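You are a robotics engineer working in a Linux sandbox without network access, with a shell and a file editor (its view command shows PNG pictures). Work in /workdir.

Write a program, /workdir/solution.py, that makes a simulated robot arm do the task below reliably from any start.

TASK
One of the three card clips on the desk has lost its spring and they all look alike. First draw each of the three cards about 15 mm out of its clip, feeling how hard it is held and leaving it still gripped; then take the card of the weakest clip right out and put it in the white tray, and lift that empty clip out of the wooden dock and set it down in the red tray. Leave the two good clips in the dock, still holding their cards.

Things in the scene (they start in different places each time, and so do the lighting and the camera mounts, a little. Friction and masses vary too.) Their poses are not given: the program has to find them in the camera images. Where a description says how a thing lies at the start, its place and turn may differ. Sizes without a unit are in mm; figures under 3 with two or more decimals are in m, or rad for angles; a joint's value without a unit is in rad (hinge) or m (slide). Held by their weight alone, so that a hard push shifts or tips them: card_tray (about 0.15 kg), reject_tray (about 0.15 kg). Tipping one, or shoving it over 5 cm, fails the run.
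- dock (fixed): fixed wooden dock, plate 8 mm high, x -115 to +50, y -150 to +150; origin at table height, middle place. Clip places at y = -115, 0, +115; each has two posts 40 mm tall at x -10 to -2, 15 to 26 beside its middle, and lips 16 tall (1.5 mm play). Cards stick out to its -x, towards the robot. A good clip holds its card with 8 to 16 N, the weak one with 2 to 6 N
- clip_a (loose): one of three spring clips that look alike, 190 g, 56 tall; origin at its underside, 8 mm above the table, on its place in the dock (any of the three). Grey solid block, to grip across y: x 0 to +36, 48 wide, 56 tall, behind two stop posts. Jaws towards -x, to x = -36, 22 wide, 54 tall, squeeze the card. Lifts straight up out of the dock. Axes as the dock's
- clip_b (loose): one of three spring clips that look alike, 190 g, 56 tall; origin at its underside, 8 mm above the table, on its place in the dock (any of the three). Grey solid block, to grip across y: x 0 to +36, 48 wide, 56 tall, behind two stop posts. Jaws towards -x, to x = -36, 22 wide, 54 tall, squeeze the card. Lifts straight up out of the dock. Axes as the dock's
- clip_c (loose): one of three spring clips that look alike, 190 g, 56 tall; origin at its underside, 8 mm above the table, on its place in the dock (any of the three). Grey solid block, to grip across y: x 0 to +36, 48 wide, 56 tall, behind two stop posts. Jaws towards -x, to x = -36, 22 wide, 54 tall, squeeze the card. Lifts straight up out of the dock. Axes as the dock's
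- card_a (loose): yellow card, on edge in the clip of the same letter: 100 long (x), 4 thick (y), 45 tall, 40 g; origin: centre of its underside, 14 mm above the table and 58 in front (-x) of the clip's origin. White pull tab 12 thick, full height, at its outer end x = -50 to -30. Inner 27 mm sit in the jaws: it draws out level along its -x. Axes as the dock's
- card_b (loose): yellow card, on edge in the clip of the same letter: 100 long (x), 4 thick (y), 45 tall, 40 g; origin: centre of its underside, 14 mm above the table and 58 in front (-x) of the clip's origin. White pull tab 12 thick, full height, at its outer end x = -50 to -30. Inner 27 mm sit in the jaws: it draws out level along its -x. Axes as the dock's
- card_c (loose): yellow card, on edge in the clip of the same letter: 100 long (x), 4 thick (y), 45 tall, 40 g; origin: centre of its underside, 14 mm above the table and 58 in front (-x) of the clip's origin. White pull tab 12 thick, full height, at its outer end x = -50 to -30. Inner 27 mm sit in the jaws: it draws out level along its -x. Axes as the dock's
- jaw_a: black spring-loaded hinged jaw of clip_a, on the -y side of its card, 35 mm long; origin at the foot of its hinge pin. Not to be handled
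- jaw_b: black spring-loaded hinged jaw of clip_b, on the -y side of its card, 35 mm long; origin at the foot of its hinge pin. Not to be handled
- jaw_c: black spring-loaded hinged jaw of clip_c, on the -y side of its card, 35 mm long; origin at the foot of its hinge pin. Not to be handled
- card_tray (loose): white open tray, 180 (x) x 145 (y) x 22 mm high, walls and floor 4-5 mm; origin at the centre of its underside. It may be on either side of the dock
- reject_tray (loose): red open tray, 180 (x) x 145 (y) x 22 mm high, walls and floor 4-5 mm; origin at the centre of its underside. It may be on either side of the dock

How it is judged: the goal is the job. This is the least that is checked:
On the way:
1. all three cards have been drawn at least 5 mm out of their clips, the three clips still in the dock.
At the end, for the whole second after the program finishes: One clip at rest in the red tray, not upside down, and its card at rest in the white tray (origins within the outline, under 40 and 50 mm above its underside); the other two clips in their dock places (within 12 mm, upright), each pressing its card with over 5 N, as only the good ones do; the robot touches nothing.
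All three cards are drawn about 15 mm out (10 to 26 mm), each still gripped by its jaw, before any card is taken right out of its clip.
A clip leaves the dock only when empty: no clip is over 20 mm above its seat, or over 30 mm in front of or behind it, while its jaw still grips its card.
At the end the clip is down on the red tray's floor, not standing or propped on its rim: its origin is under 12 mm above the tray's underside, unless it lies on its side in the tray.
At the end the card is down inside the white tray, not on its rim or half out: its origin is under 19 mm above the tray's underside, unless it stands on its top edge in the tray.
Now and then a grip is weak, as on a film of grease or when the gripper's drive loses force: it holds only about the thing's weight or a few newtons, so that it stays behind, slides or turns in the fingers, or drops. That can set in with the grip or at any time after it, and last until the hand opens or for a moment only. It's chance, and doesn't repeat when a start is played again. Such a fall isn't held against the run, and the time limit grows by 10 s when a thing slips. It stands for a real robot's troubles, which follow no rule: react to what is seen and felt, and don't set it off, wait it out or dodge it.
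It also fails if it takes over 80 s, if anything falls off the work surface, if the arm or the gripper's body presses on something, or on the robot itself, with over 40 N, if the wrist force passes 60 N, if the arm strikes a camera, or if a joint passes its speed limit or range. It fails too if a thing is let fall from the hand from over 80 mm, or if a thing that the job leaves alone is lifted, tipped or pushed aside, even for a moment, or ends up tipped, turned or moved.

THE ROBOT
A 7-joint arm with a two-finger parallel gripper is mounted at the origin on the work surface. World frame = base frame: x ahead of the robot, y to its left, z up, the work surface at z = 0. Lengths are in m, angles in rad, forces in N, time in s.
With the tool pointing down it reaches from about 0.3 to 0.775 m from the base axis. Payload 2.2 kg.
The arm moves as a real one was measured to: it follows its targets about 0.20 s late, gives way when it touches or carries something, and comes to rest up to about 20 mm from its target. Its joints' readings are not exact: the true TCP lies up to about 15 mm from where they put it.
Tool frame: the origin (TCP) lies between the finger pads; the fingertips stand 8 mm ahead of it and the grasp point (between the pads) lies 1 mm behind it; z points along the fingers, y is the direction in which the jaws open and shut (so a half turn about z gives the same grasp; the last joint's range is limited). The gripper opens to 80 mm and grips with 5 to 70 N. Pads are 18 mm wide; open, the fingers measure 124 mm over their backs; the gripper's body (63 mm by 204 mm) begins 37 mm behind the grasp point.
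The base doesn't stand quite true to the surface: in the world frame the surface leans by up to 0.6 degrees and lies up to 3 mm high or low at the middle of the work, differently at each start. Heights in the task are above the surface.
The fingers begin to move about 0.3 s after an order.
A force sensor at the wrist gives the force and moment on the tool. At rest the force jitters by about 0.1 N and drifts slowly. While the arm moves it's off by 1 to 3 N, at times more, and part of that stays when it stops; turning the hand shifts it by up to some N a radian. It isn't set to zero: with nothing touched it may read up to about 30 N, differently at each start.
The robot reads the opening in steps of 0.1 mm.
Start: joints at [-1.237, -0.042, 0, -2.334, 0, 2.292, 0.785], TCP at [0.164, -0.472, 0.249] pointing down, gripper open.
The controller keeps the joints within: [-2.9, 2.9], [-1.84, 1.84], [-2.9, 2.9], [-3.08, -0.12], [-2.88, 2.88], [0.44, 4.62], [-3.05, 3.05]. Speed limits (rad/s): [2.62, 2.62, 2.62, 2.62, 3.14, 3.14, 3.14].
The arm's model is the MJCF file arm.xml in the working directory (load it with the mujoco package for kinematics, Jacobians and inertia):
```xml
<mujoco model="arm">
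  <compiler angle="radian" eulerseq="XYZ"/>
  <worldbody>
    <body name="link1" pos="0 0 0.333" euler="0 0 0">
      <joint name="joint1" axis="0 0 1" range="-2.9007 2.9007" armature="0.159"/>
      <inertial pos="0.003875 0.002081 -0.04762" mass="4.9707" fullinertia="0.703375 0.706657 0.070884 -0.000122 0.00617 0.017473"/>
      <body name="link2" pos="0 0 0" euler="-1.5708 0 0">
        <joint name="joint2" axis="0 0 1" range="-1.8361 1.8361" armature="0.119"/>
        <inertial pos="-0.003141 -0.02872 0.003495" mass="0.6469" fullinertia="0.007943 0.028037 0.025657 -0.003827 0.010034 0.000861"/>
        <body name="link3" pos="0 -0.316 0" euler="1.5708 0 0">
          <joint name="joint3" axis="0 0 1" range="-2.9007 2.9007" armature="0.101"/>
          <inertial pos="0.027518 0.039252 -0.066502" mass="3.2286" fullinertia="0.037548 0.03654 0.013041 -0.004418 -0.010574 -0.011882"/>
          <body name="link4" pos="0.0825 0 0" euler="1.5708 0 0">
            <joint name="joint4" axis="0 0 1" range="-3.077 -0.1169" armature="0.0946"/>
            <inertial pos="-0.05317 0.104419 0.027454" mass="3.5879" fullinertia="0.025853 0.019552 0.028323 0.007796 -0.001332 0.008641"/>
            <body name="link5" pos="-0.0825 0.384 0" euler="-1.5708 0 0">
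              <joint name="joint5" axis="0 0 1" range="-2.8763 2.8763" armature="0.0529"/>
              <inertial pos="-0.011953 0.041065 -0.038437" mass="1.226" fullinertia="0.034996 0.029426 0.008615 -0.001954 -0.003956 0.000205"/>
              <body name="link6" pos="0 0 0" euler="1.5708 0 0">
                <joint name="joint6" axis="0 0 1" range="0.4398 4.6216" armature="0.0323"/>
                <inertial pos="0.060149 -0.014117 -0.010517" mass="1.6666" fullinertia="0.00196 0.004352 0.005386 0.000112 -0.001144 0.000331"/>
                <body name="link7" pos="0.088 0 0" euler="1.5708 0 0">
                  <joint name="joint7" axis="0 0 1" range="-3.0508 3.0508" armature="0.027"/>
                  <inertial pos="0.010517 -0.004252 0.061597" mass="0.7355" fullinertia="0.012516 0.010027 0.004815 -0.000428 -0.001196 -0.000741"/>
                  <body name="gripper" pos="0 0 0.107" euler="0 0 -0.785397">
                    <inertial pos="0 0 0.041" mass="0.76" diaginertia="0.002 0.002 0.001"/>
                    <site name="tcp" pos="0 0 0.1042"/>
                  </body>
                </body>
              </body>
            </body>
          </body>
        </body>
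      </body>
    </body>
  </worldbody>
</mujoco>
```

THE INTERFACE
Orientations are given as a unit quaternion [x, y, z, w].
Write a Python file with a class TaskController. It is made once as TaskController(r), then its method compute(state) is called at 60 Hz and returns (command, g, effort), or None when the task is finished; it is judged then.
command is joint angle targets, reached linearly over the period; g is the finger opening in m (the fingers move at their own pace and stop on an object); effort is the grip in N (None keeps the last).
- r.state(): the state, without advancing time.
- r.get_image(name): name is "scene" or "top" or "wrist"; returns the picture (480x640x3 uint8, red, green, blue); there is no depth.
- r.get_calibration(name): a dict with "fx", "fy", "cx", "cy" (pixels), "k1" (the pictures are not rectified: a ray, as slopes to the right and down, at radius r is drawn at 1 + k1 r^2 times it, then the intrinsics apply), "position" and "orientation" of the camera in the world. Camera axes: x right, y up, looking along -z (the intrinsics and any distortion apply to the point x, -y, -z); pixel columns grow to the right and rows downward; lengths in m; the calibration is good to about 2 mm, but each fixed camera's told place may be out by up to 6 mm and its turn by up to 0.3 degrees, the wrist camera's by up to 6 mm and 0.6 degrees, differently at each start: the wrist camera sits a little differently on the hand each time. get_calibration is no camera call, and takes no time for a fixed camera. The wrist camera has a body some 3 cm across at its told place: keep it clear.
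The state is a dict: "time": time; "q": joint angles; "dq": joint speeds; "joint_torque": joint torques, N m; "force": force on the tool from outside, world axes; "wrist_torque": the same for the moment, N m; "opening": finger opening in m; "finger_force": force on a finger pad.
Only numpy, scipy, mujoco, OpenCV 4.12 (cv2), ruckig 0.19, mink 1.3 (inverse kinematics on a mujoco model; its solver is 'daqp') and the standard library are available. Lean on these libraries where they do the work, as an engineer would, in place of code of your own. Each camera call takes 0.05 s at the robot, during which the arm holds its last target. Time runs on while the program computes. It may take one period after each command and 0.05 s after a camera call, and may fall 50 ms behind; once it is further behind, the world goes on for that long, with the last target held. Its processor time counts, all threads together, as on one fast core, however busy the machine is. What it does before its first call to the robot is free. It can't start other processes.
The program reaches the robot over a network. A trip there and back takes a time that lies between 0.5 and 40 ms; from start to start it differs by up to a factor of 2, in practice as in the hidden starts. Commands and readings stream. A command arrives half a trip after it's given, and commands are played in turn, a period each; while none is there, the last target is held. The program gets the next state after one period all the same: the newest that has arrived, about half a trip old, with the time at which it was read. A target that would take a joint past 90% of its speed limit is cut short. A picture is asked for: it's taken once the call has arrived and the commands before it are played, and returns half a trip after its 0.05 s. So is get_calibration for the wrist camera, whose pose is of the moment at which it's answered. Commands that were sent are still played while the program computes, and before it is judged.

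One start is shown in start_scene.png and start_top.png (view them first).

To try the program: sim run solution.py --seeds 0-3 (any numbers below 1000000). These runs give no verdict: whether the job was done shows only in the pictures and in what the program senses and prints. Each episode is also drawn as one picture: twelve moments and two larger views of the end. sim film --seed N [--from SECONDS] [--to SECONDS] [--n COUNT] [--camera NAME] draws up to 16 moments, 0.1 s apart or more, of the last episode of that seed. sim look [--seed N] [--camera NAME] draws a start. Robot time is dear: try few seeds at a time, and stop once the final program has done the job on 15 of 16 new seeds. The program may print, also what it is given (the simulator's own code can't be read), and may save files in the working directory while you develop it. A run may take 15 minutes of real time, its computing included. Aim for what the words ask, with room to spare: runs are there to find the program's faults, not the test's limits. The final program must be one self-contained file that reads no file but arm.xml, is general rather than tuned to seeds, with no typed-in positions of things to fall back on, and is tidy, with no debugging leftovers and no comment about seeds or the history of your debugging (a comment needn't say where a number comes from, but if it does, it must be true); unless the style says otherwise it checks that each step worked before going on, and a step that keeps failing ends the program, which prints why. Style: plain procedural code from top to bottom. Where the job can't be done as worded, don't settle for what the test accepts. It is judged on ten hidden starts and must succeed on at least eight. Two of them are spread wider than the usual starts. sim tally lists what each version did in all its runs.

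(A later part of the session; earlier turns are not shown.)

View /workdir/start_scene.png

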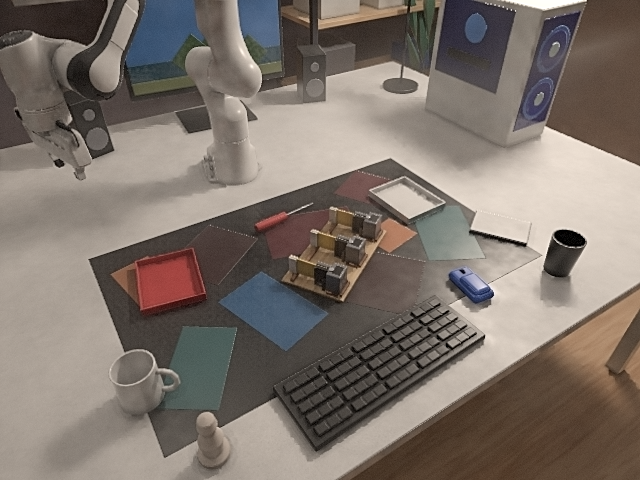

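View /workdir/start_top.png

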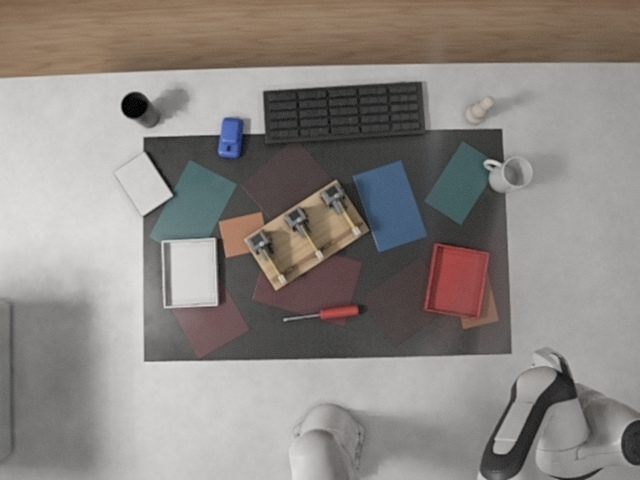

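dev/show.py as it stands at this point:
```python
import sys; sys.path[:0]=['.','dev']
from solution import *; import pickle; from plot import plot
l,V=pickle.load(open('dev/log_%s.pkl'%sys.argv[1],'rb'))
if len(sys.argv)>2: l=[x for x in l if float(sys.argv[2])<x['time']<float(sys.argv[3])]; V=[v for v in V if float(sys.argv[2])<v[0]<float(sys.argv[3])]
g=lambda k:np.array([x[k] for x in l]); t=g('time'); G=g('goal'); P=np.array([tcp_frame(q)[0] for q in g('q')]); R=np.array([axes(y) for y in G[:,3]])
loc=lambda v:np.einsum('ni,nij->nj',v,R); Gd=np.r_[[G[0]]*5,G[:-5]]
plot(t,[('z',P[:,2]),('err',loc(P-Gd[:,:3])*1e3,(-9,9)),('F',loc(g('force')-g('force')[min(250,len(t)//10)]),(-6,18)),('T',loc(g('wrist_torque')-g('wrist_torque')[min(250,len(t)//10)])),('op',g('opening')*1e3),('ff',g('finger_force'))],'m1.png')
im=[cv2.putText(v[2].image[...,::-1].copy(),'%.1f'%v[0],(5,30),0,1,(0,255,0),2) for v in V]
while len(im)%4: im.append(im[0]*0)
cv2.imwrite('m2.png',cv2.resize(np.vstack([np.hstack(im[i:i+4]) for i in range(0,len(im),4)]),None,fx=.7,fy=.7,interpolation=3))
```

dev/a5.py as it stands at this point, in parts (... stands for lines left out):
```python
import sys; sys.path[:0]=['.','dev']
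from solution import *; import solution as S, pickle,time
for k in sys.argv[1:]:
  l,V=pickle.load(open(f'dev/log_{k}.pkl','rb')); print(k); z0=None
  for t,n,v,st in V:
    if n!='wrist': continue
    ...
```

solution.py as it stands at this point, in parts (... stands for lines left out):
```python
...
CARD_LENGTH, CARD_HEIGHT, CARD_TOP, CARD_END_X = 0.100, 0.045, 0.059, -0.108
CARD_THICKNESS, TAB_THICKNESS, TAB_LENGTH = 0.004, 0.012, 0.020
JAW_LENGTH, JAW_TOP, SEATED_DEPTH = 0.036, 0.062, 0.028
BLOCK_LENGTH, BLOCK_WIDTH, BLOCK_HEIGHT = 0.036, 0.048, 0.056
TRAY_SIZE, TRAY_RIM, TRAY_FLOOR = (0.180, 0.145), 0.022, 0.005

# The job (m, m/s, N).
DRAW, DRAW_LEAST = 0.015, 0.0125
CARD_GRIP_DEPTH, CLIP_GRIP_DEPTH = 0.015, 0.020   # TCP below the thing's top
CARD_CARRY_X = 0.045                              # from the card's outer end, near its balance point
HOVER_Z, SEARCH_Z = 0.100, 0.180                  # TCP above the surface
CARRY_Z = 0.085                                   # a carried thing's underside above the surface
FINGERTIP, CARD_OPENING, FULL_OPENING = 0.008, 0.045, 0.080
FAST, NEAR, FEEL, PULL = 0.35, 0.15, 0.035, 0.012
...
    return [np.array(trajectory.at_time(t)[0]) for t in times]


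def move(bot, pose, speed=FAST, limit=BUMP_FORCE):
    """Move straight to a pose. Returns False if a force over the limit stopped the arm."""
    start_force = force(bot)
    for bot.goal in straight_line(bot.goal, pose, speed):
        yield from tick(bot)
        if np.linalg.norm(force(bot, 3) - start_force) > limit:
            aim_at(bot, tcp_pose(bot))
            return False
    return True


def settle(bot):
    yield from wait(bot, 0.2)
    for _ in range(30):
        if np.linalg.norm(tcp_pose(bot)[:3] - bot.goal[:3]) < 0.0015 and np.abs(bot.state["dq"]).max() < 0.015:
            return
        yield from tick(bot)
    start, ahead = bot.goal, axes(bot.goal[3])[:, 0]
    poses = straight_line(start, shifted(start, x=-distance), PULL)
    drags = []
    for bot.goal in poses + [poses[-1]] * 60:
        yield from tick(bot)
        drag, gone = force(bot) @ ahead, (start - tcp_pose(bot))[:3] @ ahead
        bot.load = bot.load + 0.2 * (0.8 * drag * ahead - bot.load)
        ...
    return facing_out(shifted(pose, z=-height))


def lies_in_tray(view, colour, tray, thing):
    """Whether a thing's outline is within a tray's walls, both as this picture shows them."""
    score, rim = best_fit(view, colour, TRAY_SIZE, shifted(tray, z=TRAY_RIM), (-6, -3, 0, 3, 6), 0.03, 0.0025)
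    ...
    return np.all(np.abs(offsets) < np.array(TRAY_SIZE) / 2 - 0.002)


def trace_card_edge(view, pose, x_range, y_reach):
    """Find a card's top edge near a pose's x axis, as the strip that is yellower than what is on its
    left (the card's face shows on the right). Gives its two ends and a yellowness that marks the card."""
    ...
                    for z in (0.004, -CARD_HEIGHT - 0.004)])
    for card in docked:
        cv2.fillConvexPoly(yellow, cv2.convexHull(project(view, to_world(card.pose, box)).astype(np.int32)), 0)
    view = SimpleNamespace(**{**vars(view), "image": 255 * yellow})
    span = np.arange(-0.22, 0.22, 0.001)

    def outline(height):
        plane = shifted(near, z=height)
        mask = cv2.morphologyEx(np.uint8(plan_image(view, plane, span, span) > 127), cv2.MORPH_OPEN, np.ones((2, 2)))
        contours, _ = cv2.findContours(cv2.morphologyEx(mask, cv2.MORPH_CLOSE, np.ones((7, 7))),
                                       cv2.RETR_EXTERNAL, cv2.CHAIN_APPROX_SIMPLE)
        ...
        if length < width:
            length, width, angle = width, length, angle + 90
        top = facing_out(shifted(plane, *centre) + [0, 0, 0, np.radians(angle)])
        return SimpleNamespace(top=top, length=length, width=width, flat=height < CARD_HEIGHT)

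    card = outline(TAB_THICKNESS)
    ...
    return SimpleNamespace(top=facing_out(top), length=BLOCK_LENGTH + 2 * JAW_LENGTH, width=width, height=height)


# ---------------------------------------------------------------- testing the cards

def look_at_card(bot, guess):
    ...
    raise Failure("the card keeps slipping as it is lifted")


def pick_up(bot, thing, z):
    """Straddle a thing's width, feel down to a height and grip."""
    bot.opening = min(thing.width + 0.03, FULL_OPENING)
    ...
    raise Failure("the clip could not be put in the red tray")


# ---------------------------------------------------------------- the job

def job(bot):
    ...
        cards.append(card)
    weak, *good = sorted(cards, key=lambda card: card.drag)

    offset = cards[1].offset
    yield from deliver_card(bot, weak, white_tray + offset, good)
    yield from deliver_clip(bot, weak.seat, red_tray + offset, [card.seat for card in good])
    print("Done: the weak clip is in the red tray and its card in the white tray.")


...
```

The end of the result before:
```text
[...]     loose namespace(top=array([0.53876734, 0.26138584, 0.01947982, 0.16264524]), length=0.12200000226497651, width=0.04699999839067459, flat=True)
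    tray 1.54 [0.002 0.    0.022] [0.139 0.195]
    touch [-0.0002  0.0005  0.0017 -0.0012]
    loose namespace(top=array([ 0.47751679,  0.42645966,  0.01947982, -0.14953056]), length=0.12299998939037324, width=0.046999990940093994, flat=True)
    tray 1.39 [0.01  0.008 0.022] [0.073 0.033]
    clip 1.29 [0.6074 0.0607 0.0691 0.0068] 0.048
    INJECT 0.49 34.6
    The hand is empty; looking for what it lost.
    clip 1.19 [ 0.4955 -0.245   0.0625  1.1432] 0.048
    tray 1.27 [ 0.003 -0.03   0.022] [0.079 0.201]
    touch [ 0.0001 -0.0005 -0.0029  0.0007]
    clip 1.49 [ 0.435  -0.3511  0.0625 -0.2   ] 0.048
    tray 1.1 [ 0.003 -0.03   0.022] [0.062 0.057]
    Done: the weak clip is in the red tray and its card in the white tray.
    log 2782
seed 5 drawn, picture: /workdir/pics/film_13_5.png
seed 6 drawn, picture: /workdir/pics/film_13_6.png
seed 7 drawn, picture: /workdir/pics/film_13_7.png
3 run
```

```bash
cd /workdir; python dev/show.py 7531 14 99; cp m2.png m3.png; python dev/show.py 2782 13 99; cp m2.png m4.png; python dev/show.py 9676 14 99; python -c "
import cv2,numpy as np
cv2.imwrite('m2.png',np.vstack([cv2.imread(f) for f in ('m3.png','m2.png','m4.png')]))"
```

View /workdir/m2.png

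View /workdir/m1.png

View /workdir/pics/film_13_5.png

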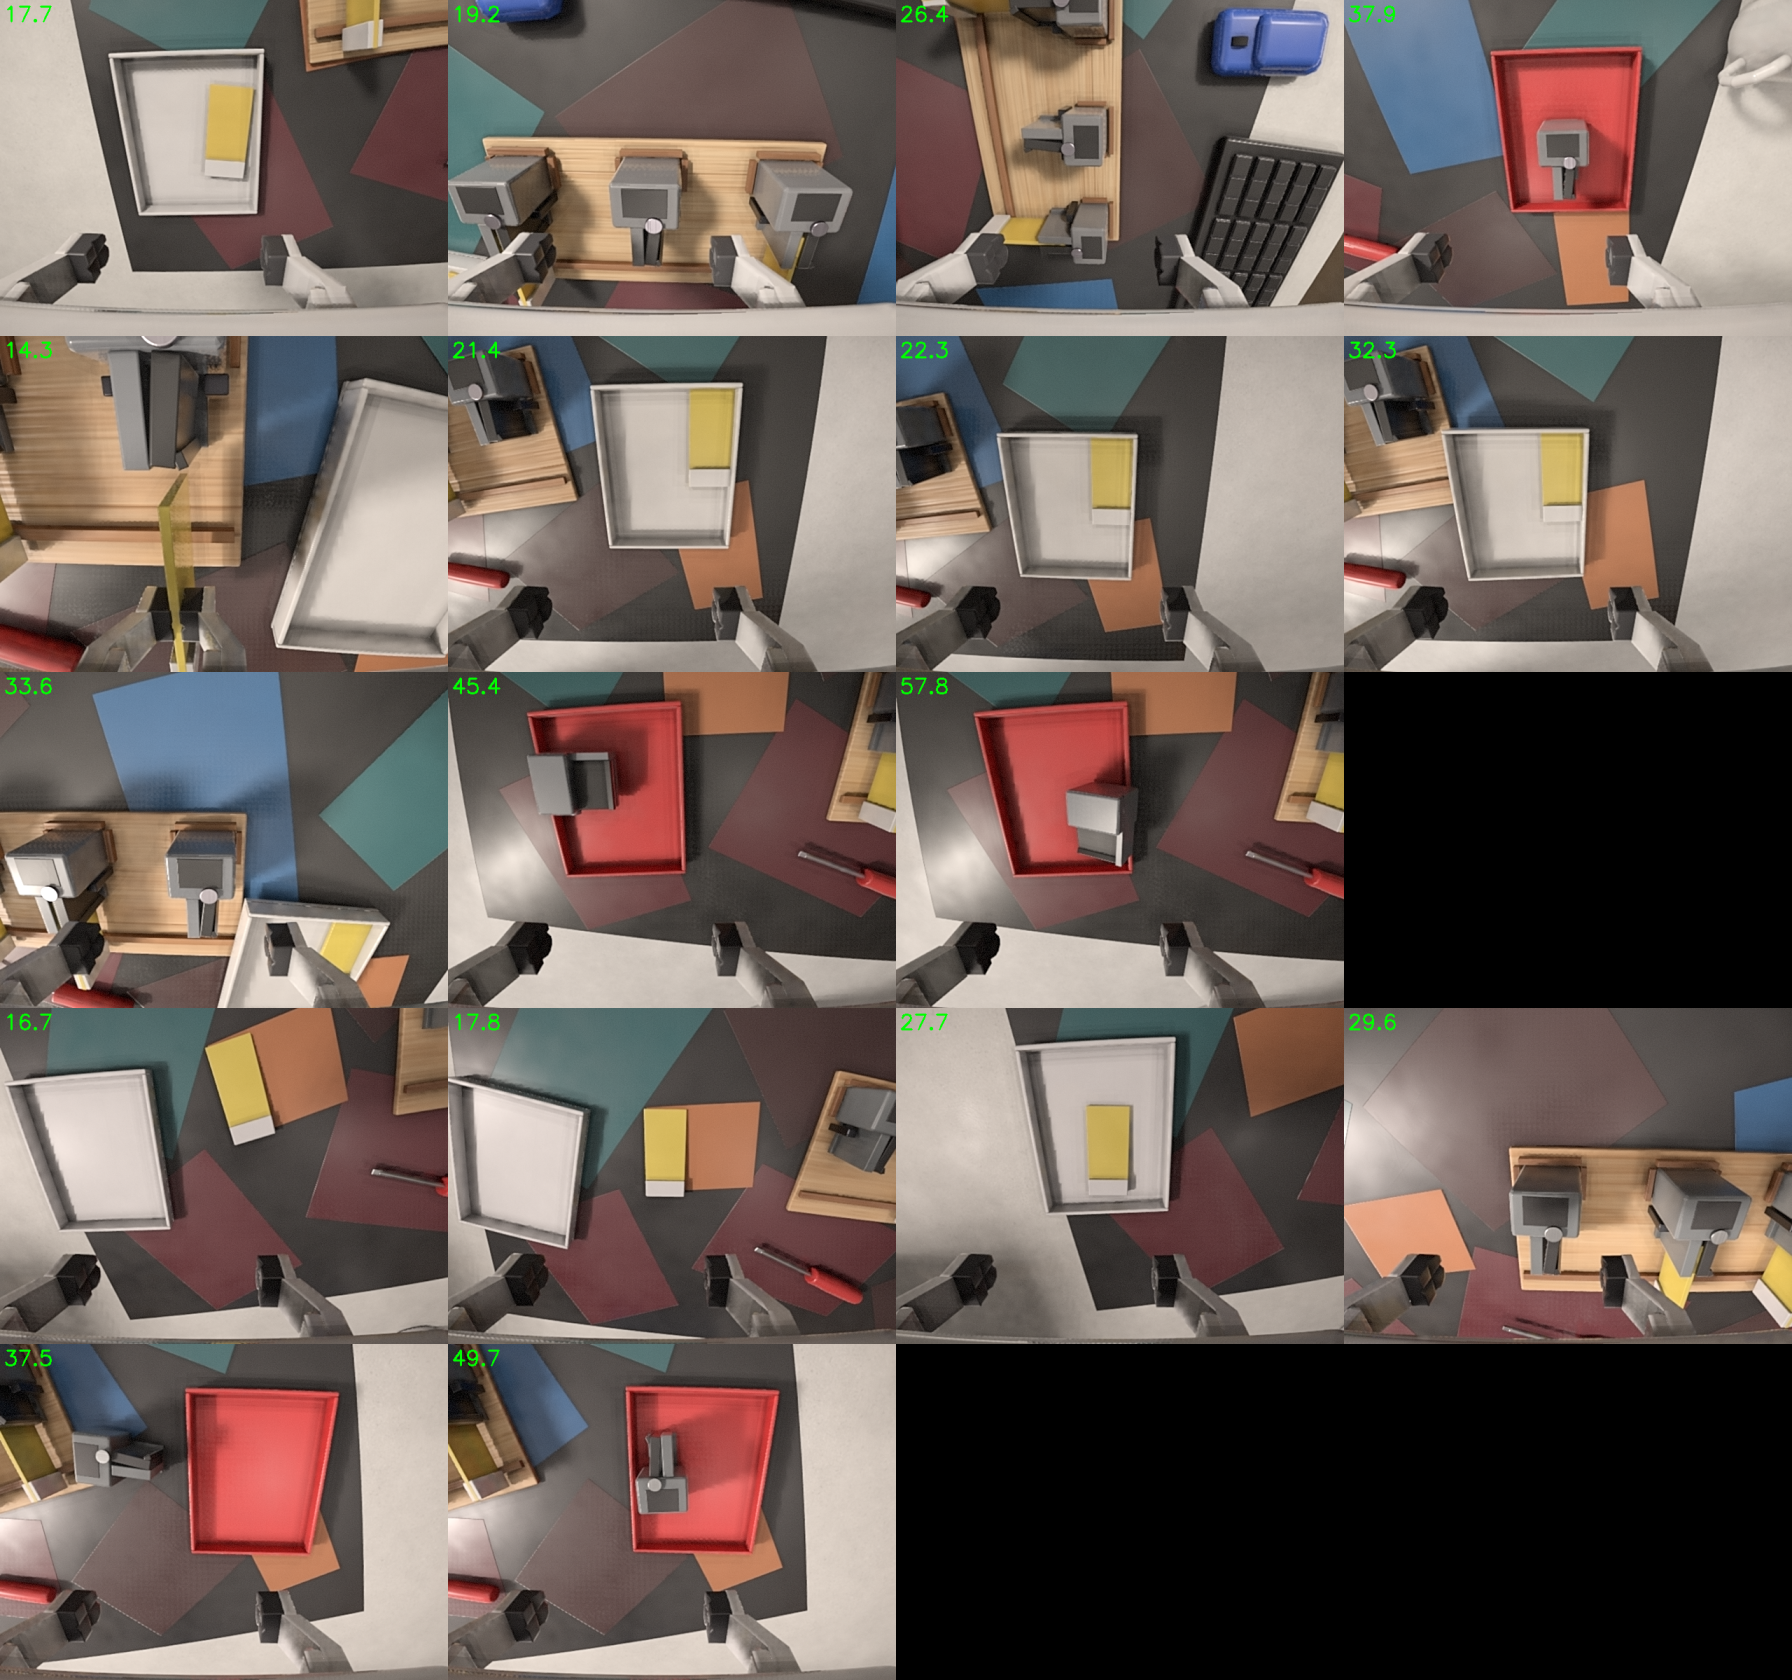

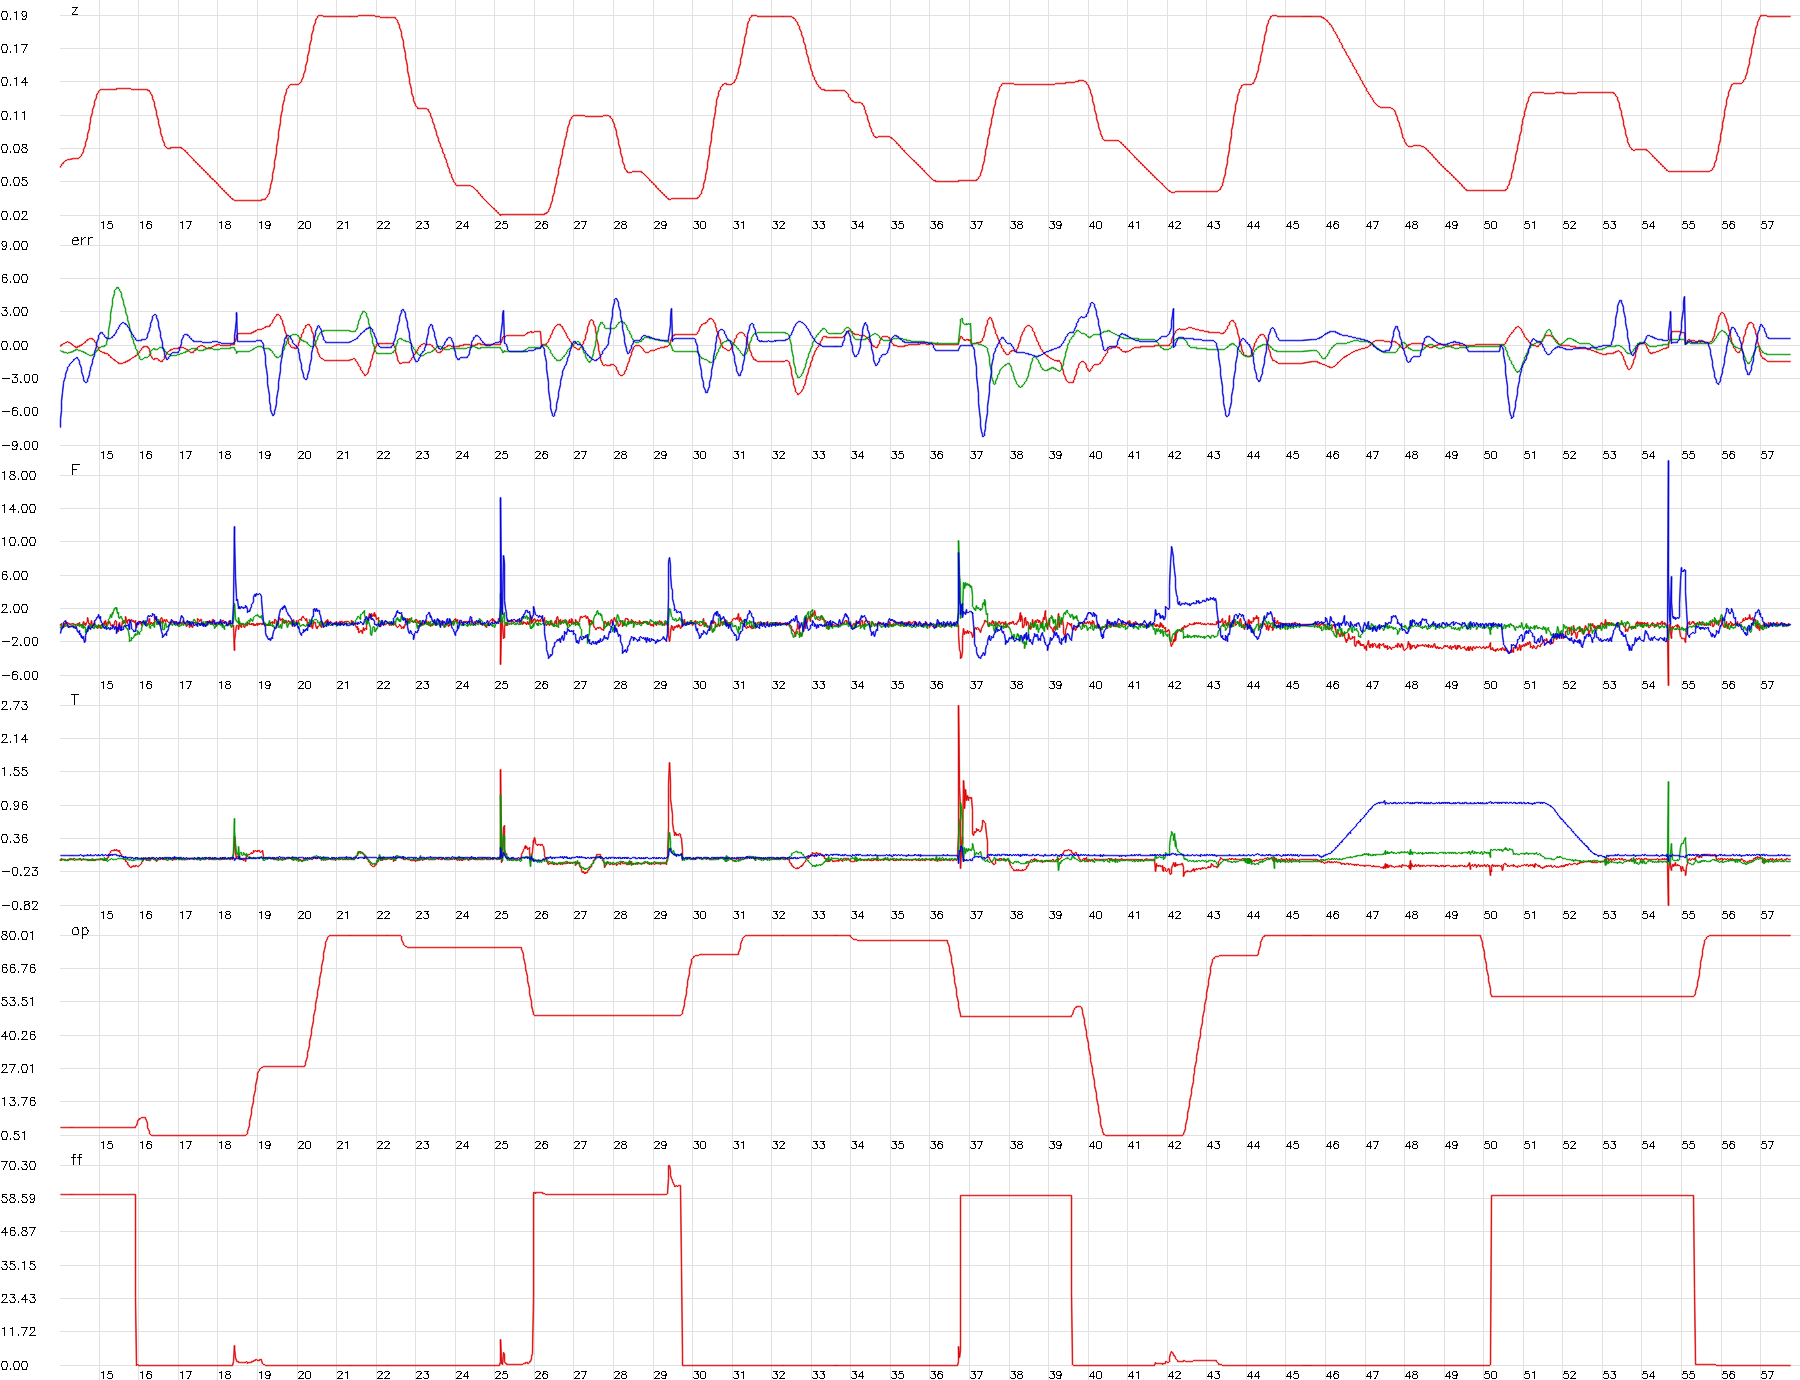

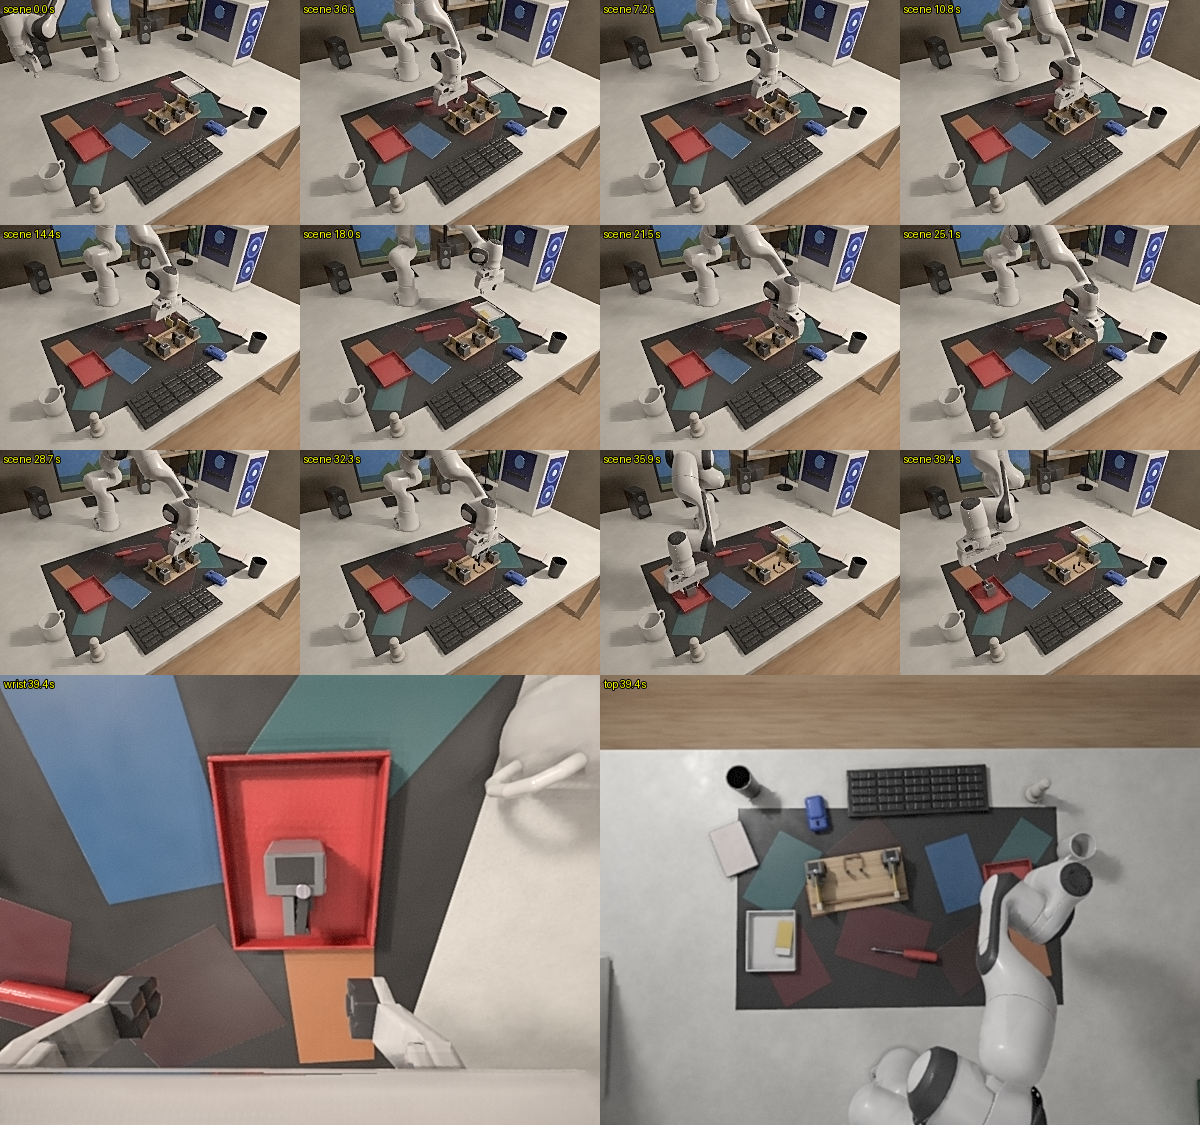

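```bash
cd /workdir; python - <<'E'
s=open('solution.py').read()
s=s.replace("BLOCK_LENGTH, BLOCK_WIDTH, BLOCK_HEIGHT = 0.036, 0.048, 0.056","BLOCK_LENGTH, BLOCK_WIDTH, BLOCK_HEIGHT, BLOCK_BEVELS = 0.036, 0.048, 0.056, 0.002")
s=s.replace("0.015, 0.020   # TCP","0.015, 0.022   # TCP")
s=s.replace("HOVER_Z, SEARCH_Z = 0.100, 0.180                  # TCP above the surface\n","HOVER_Z, SEARCH_Z = 0.100, 0.200                  # TCP above the surface\nLOOK_BACK = 0.04                                  # wrist camera ahead of a loose thing it looks at\n")

a=s.index('def move('); b=s.index('def settle')
s=s[:a]+'''def move(bot, pose, speed=FAST, limit=BUMP_FORCE):
    """Move straight to a pose. Returns False if stopped by a force over the limit,
    or by losing a thing that is being lowered."""
    start_force = force(bot)
    lowering = holding(bot) and pose[2] < bot.goal[2] - 0.01
    for goal in straight_line(bot.goal, pose, speed):
        bot.goal = goal
        yield from tick(bot)
        if np.linalg.norm(force(bot, 3) - start_force) > limit or (lowering and not holding(bot)):
            aim_at(bot, tcp_pose(bot))
            return False
    return True


'''+s[b:]
s=s.replace('''    for bot.goal in poses + [poses[-1]] * 60:
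''','''    for goal in poses + [poses[-1]] * 60:
        bot.goal = goal
''')

a=s.index('def lies_in_tray'); b=s.index('def trace_card_edge')
s=s[:a]+'''def see_tray(view, colour, tray):
    """The tray's pose, corrected if this picture shows it well: a falling thing may have shifted it."""
    score, rim = best_fit(view, colour, TRAY_SIZE, shifted(tray, z=TRAY_RIM), np.arange(-15, 16, 3), 0.07, 0.0025)
    print("tray", round(score, 2), to_local(tray, rim[:3]).round(3))
    return shifted(rim, z=-TRAY_RIM) if score > 1.15 else tray


def over_tray(tray, points):
    """Which points are within a tray's walls, seen from above."""
    return np.all(np.abs(to_local(tray, points)[:, :2]) < np.array(TRAY_SIZE) / 2 - 0.002, axis=1)


def lies_in_tray(tray, thing):
    corners = [[x, y, 0] for x in thing.ends for y in (-thing.width / 2, thing.width / 2)]
    return over_tray(tray, to_world(thing.top, corners)).all()


'''+s[b:]

s=s.replace('''    view = SimpleNamespace(**{**vars(view), "image": 255 * yellow})
''','''    yellow_view = SimpleNamespace(**{**vars(view), "image": 255 * yellow})
''').replace("mask = cv2.morphologyEx(np.uint8(plan_image(view, plane, span, span) > 127), cv2.MORPH_OPEN, np.ones((2, 2)))","mask = np.uint8(plan_image(yellow_view, plane, span, span) > 127)\n        mask = cv2.morphologyEx(mask, cv2.MORPH_OPEN, np.ones((2, 2)))")
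a=s.index('        return SimpleNamespace(top=top, length'); b=s.index('# ---------------------------------------------------------------- testing')
s=s[:a]+'''        return SimpleNamespace(top=top, ends=np.array([-length, length]) / 2, width=width, flat=height < CARD_HEIGHT)

    card = outline(TAB_THICKNESS)
    if card is None:
        return None
    if card.width < 0.025:
        return outline(CARD_HEIGHT + TRAY_FLOOR)
    for end, sign in enumerate((-1, 1)):   # an evenly white patch beyond the yellow may be the tab
        xs = card.ends[end] + sign * np.arange(0.003, TAB_LENGTH - 0.002, 0.001)
        patch = plan_image(view, card.top, xs, np.arange(-0.015, 0.015, 0.001)).mean(axis=2)
        if patch.min() > max(0.8 * patch.max(), 100):
            card.ends[end] = xs[-1]
    return card


def fit_block_face(view, pose, width, turns, reach, cell, avoid=()):
    size = (BLOCK_LENGTH - BLOCK_BEVELS, width - BLOCK_BEVELS)
    return best_fit(view, "grey", size, pose, turns, reach, cell, avoid)


def clip_at(top, width, height):
    """A clip, given its block's upper face. The jaws may stick out from either end."""
    ends = np.array([-1, 1]) * (BLOCK_LENGTH / 2 + JAW_LENGTH)
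    return SimpleNamespace(top=facing_out(top), ends=ends, width=width, height=height)


def see_loose_clip(view, near, others):
    """The clip around a place on the surface, upright or on its side, or None."""
    fits = []
    for width, height in ((BLOCK_WIDTH, BLOCK_HEIGHT), (BLOCK_HEIGHT, BLOCK_WIDTH)):
        plane = shifted(near, z=height + TRAY_FLOOR)
        _, rough = fit_block_face(view, plane, width, np.arange(-90, 90, 7.5), 0.15, 0.002, others)
        ray = np.append((rough[:3] - view.position) / (rough[2] - view.position[2]), 0)
        for lift in (0.0, -0.006, 0.006, 0.014):
            score, top = fit_block_face(view, rough + lift * ray, width, (-4, -2, 0, 2, 4), 0.005, 0.001)
            fits.append((score - 5 * abs(lift), clip_at(top, width, height)))
    score, clip = max(fits, key=lambda fit: fit[0])
    print("clip", round(score, 2), clip.top.round(4), clip.width)
    return clip if score > 1.05 else None


'''+s[b:]

a=s.index('def pick_up'); b=s.index('# ---------------------------------------------------------------- the job')
s=s[:a]+'''def pick_up(bot, top, width, z):
    """Straddle a thing of some width, feel down to a height and grip."""
    bot.opening = min(width + 0.028, FULL_OPENING)
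    if bot.goal[2] > top[2] + 0.07:
        yield from travel(bot, shifted(top, z=0.07))
    yield from move(bot, shifted(top, z=FINGERTIP + 0.010), NEAR / 1.5, 2 * TOUCH_FORCE)
    if (yield from feel_down(bot, z)):
        yield from move(bot, shifted(bot.goal, z=0.001), FEEL)
    yield from close_fingers(bot)
    if holding(bot) and bot.state["finger_force"] < GRIP_FORCE / 2:
        print("The grip is weak; gripping again.")
        yield from open_fingers(bot, bot.grip_width + 0.012)
        yield from close_fingers(bot)


def carry(bot, tray, drop):
    """Set the held thing, which reaches `drop` below the TCP, on a tray's floor and let go.
    Returns the place on the surface where it left the hand, there or on the way."""
    on_floor = shifted(tray, z=TRAY_FLOOR + drop)
    high = shifted(tray, z=CARRY_Z + drop)
    if holding(bot):
        yield from rise(bot, high[2], NEAR)
    if holding(bot):
        yield from travel(bot, high)
    if holding(bot):
        yield from move(bot, shifted(on_floor, z=0.03), NEAR, 2 * TOUCH_FORCE)
    for _ in range(2):   # a touch well above the floor is confirmed before letting go
        if holding(bot) and bot.goal[2] > on_floor[2] + 0.008:
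            yield from feel_down(bot, on_floor[2] - 0.025)
    print("touch", (bot.goal - on_floor).round(4))
    if not holding(bot):
        print("The hand is empty; looking for what it lost.")
    yield from open_fingers(bot, bot.grip_width + 0.024)
    yield from rise(bot, tray[2] + HOVER_Z)
    return np.array([*bot.last_held[:2], tray[2], bot.goal[3]])


def look_down(bot, place):
    """A wide wrist picture from almost straight above a place on the surface."""
    bot.opening = FULL_OPENING
    yield from travel(bot, shifted(place, LOOK_BACK - bot.mount_position[0], bot.mount_position[1], SEARCH_Z))
    yield from settle(bot)
    return wrist_view(bot)


def find_loose(bot, place, name, see):
    """Search around a place for a thing, ending with a look from straight above it."""
    for x, y in ((0, 0), (0, 0.12), (0, -0.12), (0.1, 0), (-0.05, 0)):
        near = shifted(place, x, y)
        for last_look in (False, False, True):
            view = yield from look_down(bot, near)
            thing = see(view, near)
            if thing is None:
                break
            off_x, off_y, _ = to_local(thing.top, view.position)
            if last_look or np.hypot(off_x - LOOK_BACK, off_y) < 0.025:
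                return thing, view
            near = np.array([*thing.top[:2], place[2], thing.top[3]])
    raise Failure(f"the {name} cannot be found")


def card_grip_spots(card, trays):
    """Spots along a loose card where the fingers would not close on a tray's wall as well."""
    span = card.width / 2 + 0.014
    between_fingers = [[x, y, 0] for x in (-0.009, 0.009) for y in (-span, span)]
    spots = [shifted(card.top, x) for x in (0.0, -0.015, 0.015, -0.03, 0.03)]
    return [spot for spot in spots
            if all(len(set(over_tray(tray, to_world(spot, between_fingers)))) == 1 for tray in trays)]


def deliver_card(bot, weak, good, tray, other_tray):
    yield from take_card_out(bot, weak)
    drop = CARD_HEIGHT - CARD_GRIP_DEPTH
    for attempt in range(TRIES + 1):
        place = yield from carry(bot, tray, drop)
        card, view = yield from find_loose(bot, place, "card", lambda view, near: see_loose_card(view, near, good))
        print("loose", card)
        tray = see_tray(view, "white", tray)
        if lies_in_tray(tray, card):
            return
        spots = card_grip_spots(card, (tray, other_tray))
        if not spots:
            raise Failure("the card lies along a tray's wall, where it cannot be gripped")
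        if attempt < TRIES:
            z = tray[2] - 0.005 if card.flat else card.top[2] - CARD_GRIP_DEPTH
            drop = FINGERTIP if card.flat else CARD_HEIGHT - CARD_GRIP_DEPTH
            yield from pick_up(bot, spots[attempt % len(spots)], card.width, z)
    raise Failure("the card could not be put in the white tray")


def deliver_clip(bot, weak, good, tray):
    others = [card.seat for card in good]
    bot.opening = FULL_OPENING
    yield from travel(bot, shifted(weak.seat, z=HOVER_Z + 0.02))
    yield from settle(bot)
    expected = shifted(weak.seat, z=DOCK_TOP + BLOCK_HEIGHT)
    score, top = fit_block_face(wrist_view(bot), expected, BLOCK_WIDTH, np.arange(-6, 7), 0.01, 0.001)
    print("seat", round(score, 2), to_local(expected, top[:3]).round(4), round(top[3] - expected[3], 3))
    clip = clip_at(top if score > 1.05 else expected, BLOCK_WIDTH, BLOCK_HEIGHT)
    for _ in range(TRIES):
        z = max(clip.top[2] - CLIP_GRIP_DEPTH, tray[2] + TRAY_RIM + FINGERTIP + 0.004)   # clear of tray walls
        yield from pick_up(bot, clip.top, clip.width, z)
        place = yield from carry(bot, tray, clip.height - CLIP_GRIP_DEPTH)
        clip, view = yield from find_loose(bot, place, "clip", lambda view, near: see_loose_clip(view, near, others))
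        tray = see_tray(view, "red", tray)
        if lies_in_tray(tray, clip):
            return
    raise Failure("the clip could not be put in the red tray")


'''+s[b:]
s=s.replace('''    offset = cards[1].offset
    yield from deliver_card(bot, weak, white_tray + offset, good)
    yield from deliver_clip(bot, weak.seat, red_tray + offset, [card.seat for card in good])
''','''    white_tray, red_tray = white_tray + cards[1].offset, red_tray + cards[1].offset
    yield from deliver_card(bot, weak, good, white_tray, red_tray)
    yield from deliver_clip(bot, weak, good, red_tray)
''')
open('solution.py','w').write(s)
E
cat > dev/a8.py <<'E'
import sys; sys.path[:0]=['.','dev']
from solution import *; import solution as S, pickle,time
o=[]
for k in sys.argv[1:]:
  l,V=pickle.load(open(f'dev/log_{k}.pkl','rb')); z0=None; cards=[]; seen_low=False
  for t,n,v,st in V:
    if n!='wrist': continue
    h=tcp_pose(SimpleNamespace(state=st))
    if .04<st['opening']<.05:
        c=see_docked_card(v,np.r_[to_world(h,[-.015,0,0])[:2],.06,h[3]]); last=c or last
    if st['opening']<.07: continue
    z0=last.pose[2]-.059; im=v.image[...,::-1].copy(); low=h[2]-z0<.15; h[2]=z0; seen_low|=low
    box=lambda top,e,w:cv2.polylines(im,[project(v,to_world(top,[[e[0],w/2,0],[e[1],w/2,0],[e[1],-w/2,0],[e[0],-w/2,0]])).round().astype('i4')],True,(0,255,0),1)
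    if low: s,top=fit_block_face(v,shifted(h,z=.064),.048,np.arange(-6,7),.01,.001); print('seat',s); box(top,(-.018,.018),.048)
    elif seen_low:
        c=see_loose_clip(v,shifted(h,.02),[]); c and box(c.top,(-.018,.018),c.width)
    else:
        c=see_loose_card(v,h,[last]); c and box(c.top,c.ends,c.width)
    o.append(im)
while len(o)%5: o.append(o[0]*0)
cv2.imwrite('m2.png',cv2.resize(np.vstack([np.hstack(o[i:i+5]) for i in range(0,len(o),5)]),None,fx=.62,fy=.62,interpolation=3))
E
python dev/a8.py 0843 4256 7531 9676 2782
```

View /workdir/m2.png

```text
seat 1.5219346284866333
clip 1.59 [ 0.451  -0.4129  0.0675 -0.0875] 0.048
seat 1.2629411220550537
clip 1.58 [0.6338 0.2285 0.066  0.0259] 0.048
clip 1.62 [ 0.5149 -0.2296  0.066  -0.0075] 0.048
seat 1.5145325660705566
clip 1.19 [ 0.654   0.0533  0.063  -0.0334] 0.048
clip 1.49 [ 0.5454 -0.3508  0.057   0.1402] 0.048
seat 1.4662744998931885
clip 1.49 [0.418  0.3645 0.061  1.7368] 0.056
clip 1.49 [0.4093 0.2753 0.069  0.0344] 0.048
seat 1.318008542060852
clip 1.47 [ 0.4958 -0.2458  0.0635 -1.9708] 0.048
clip 1.59 [ 0.435  -0.3501  0.0635 -0.1997] 0.048
```

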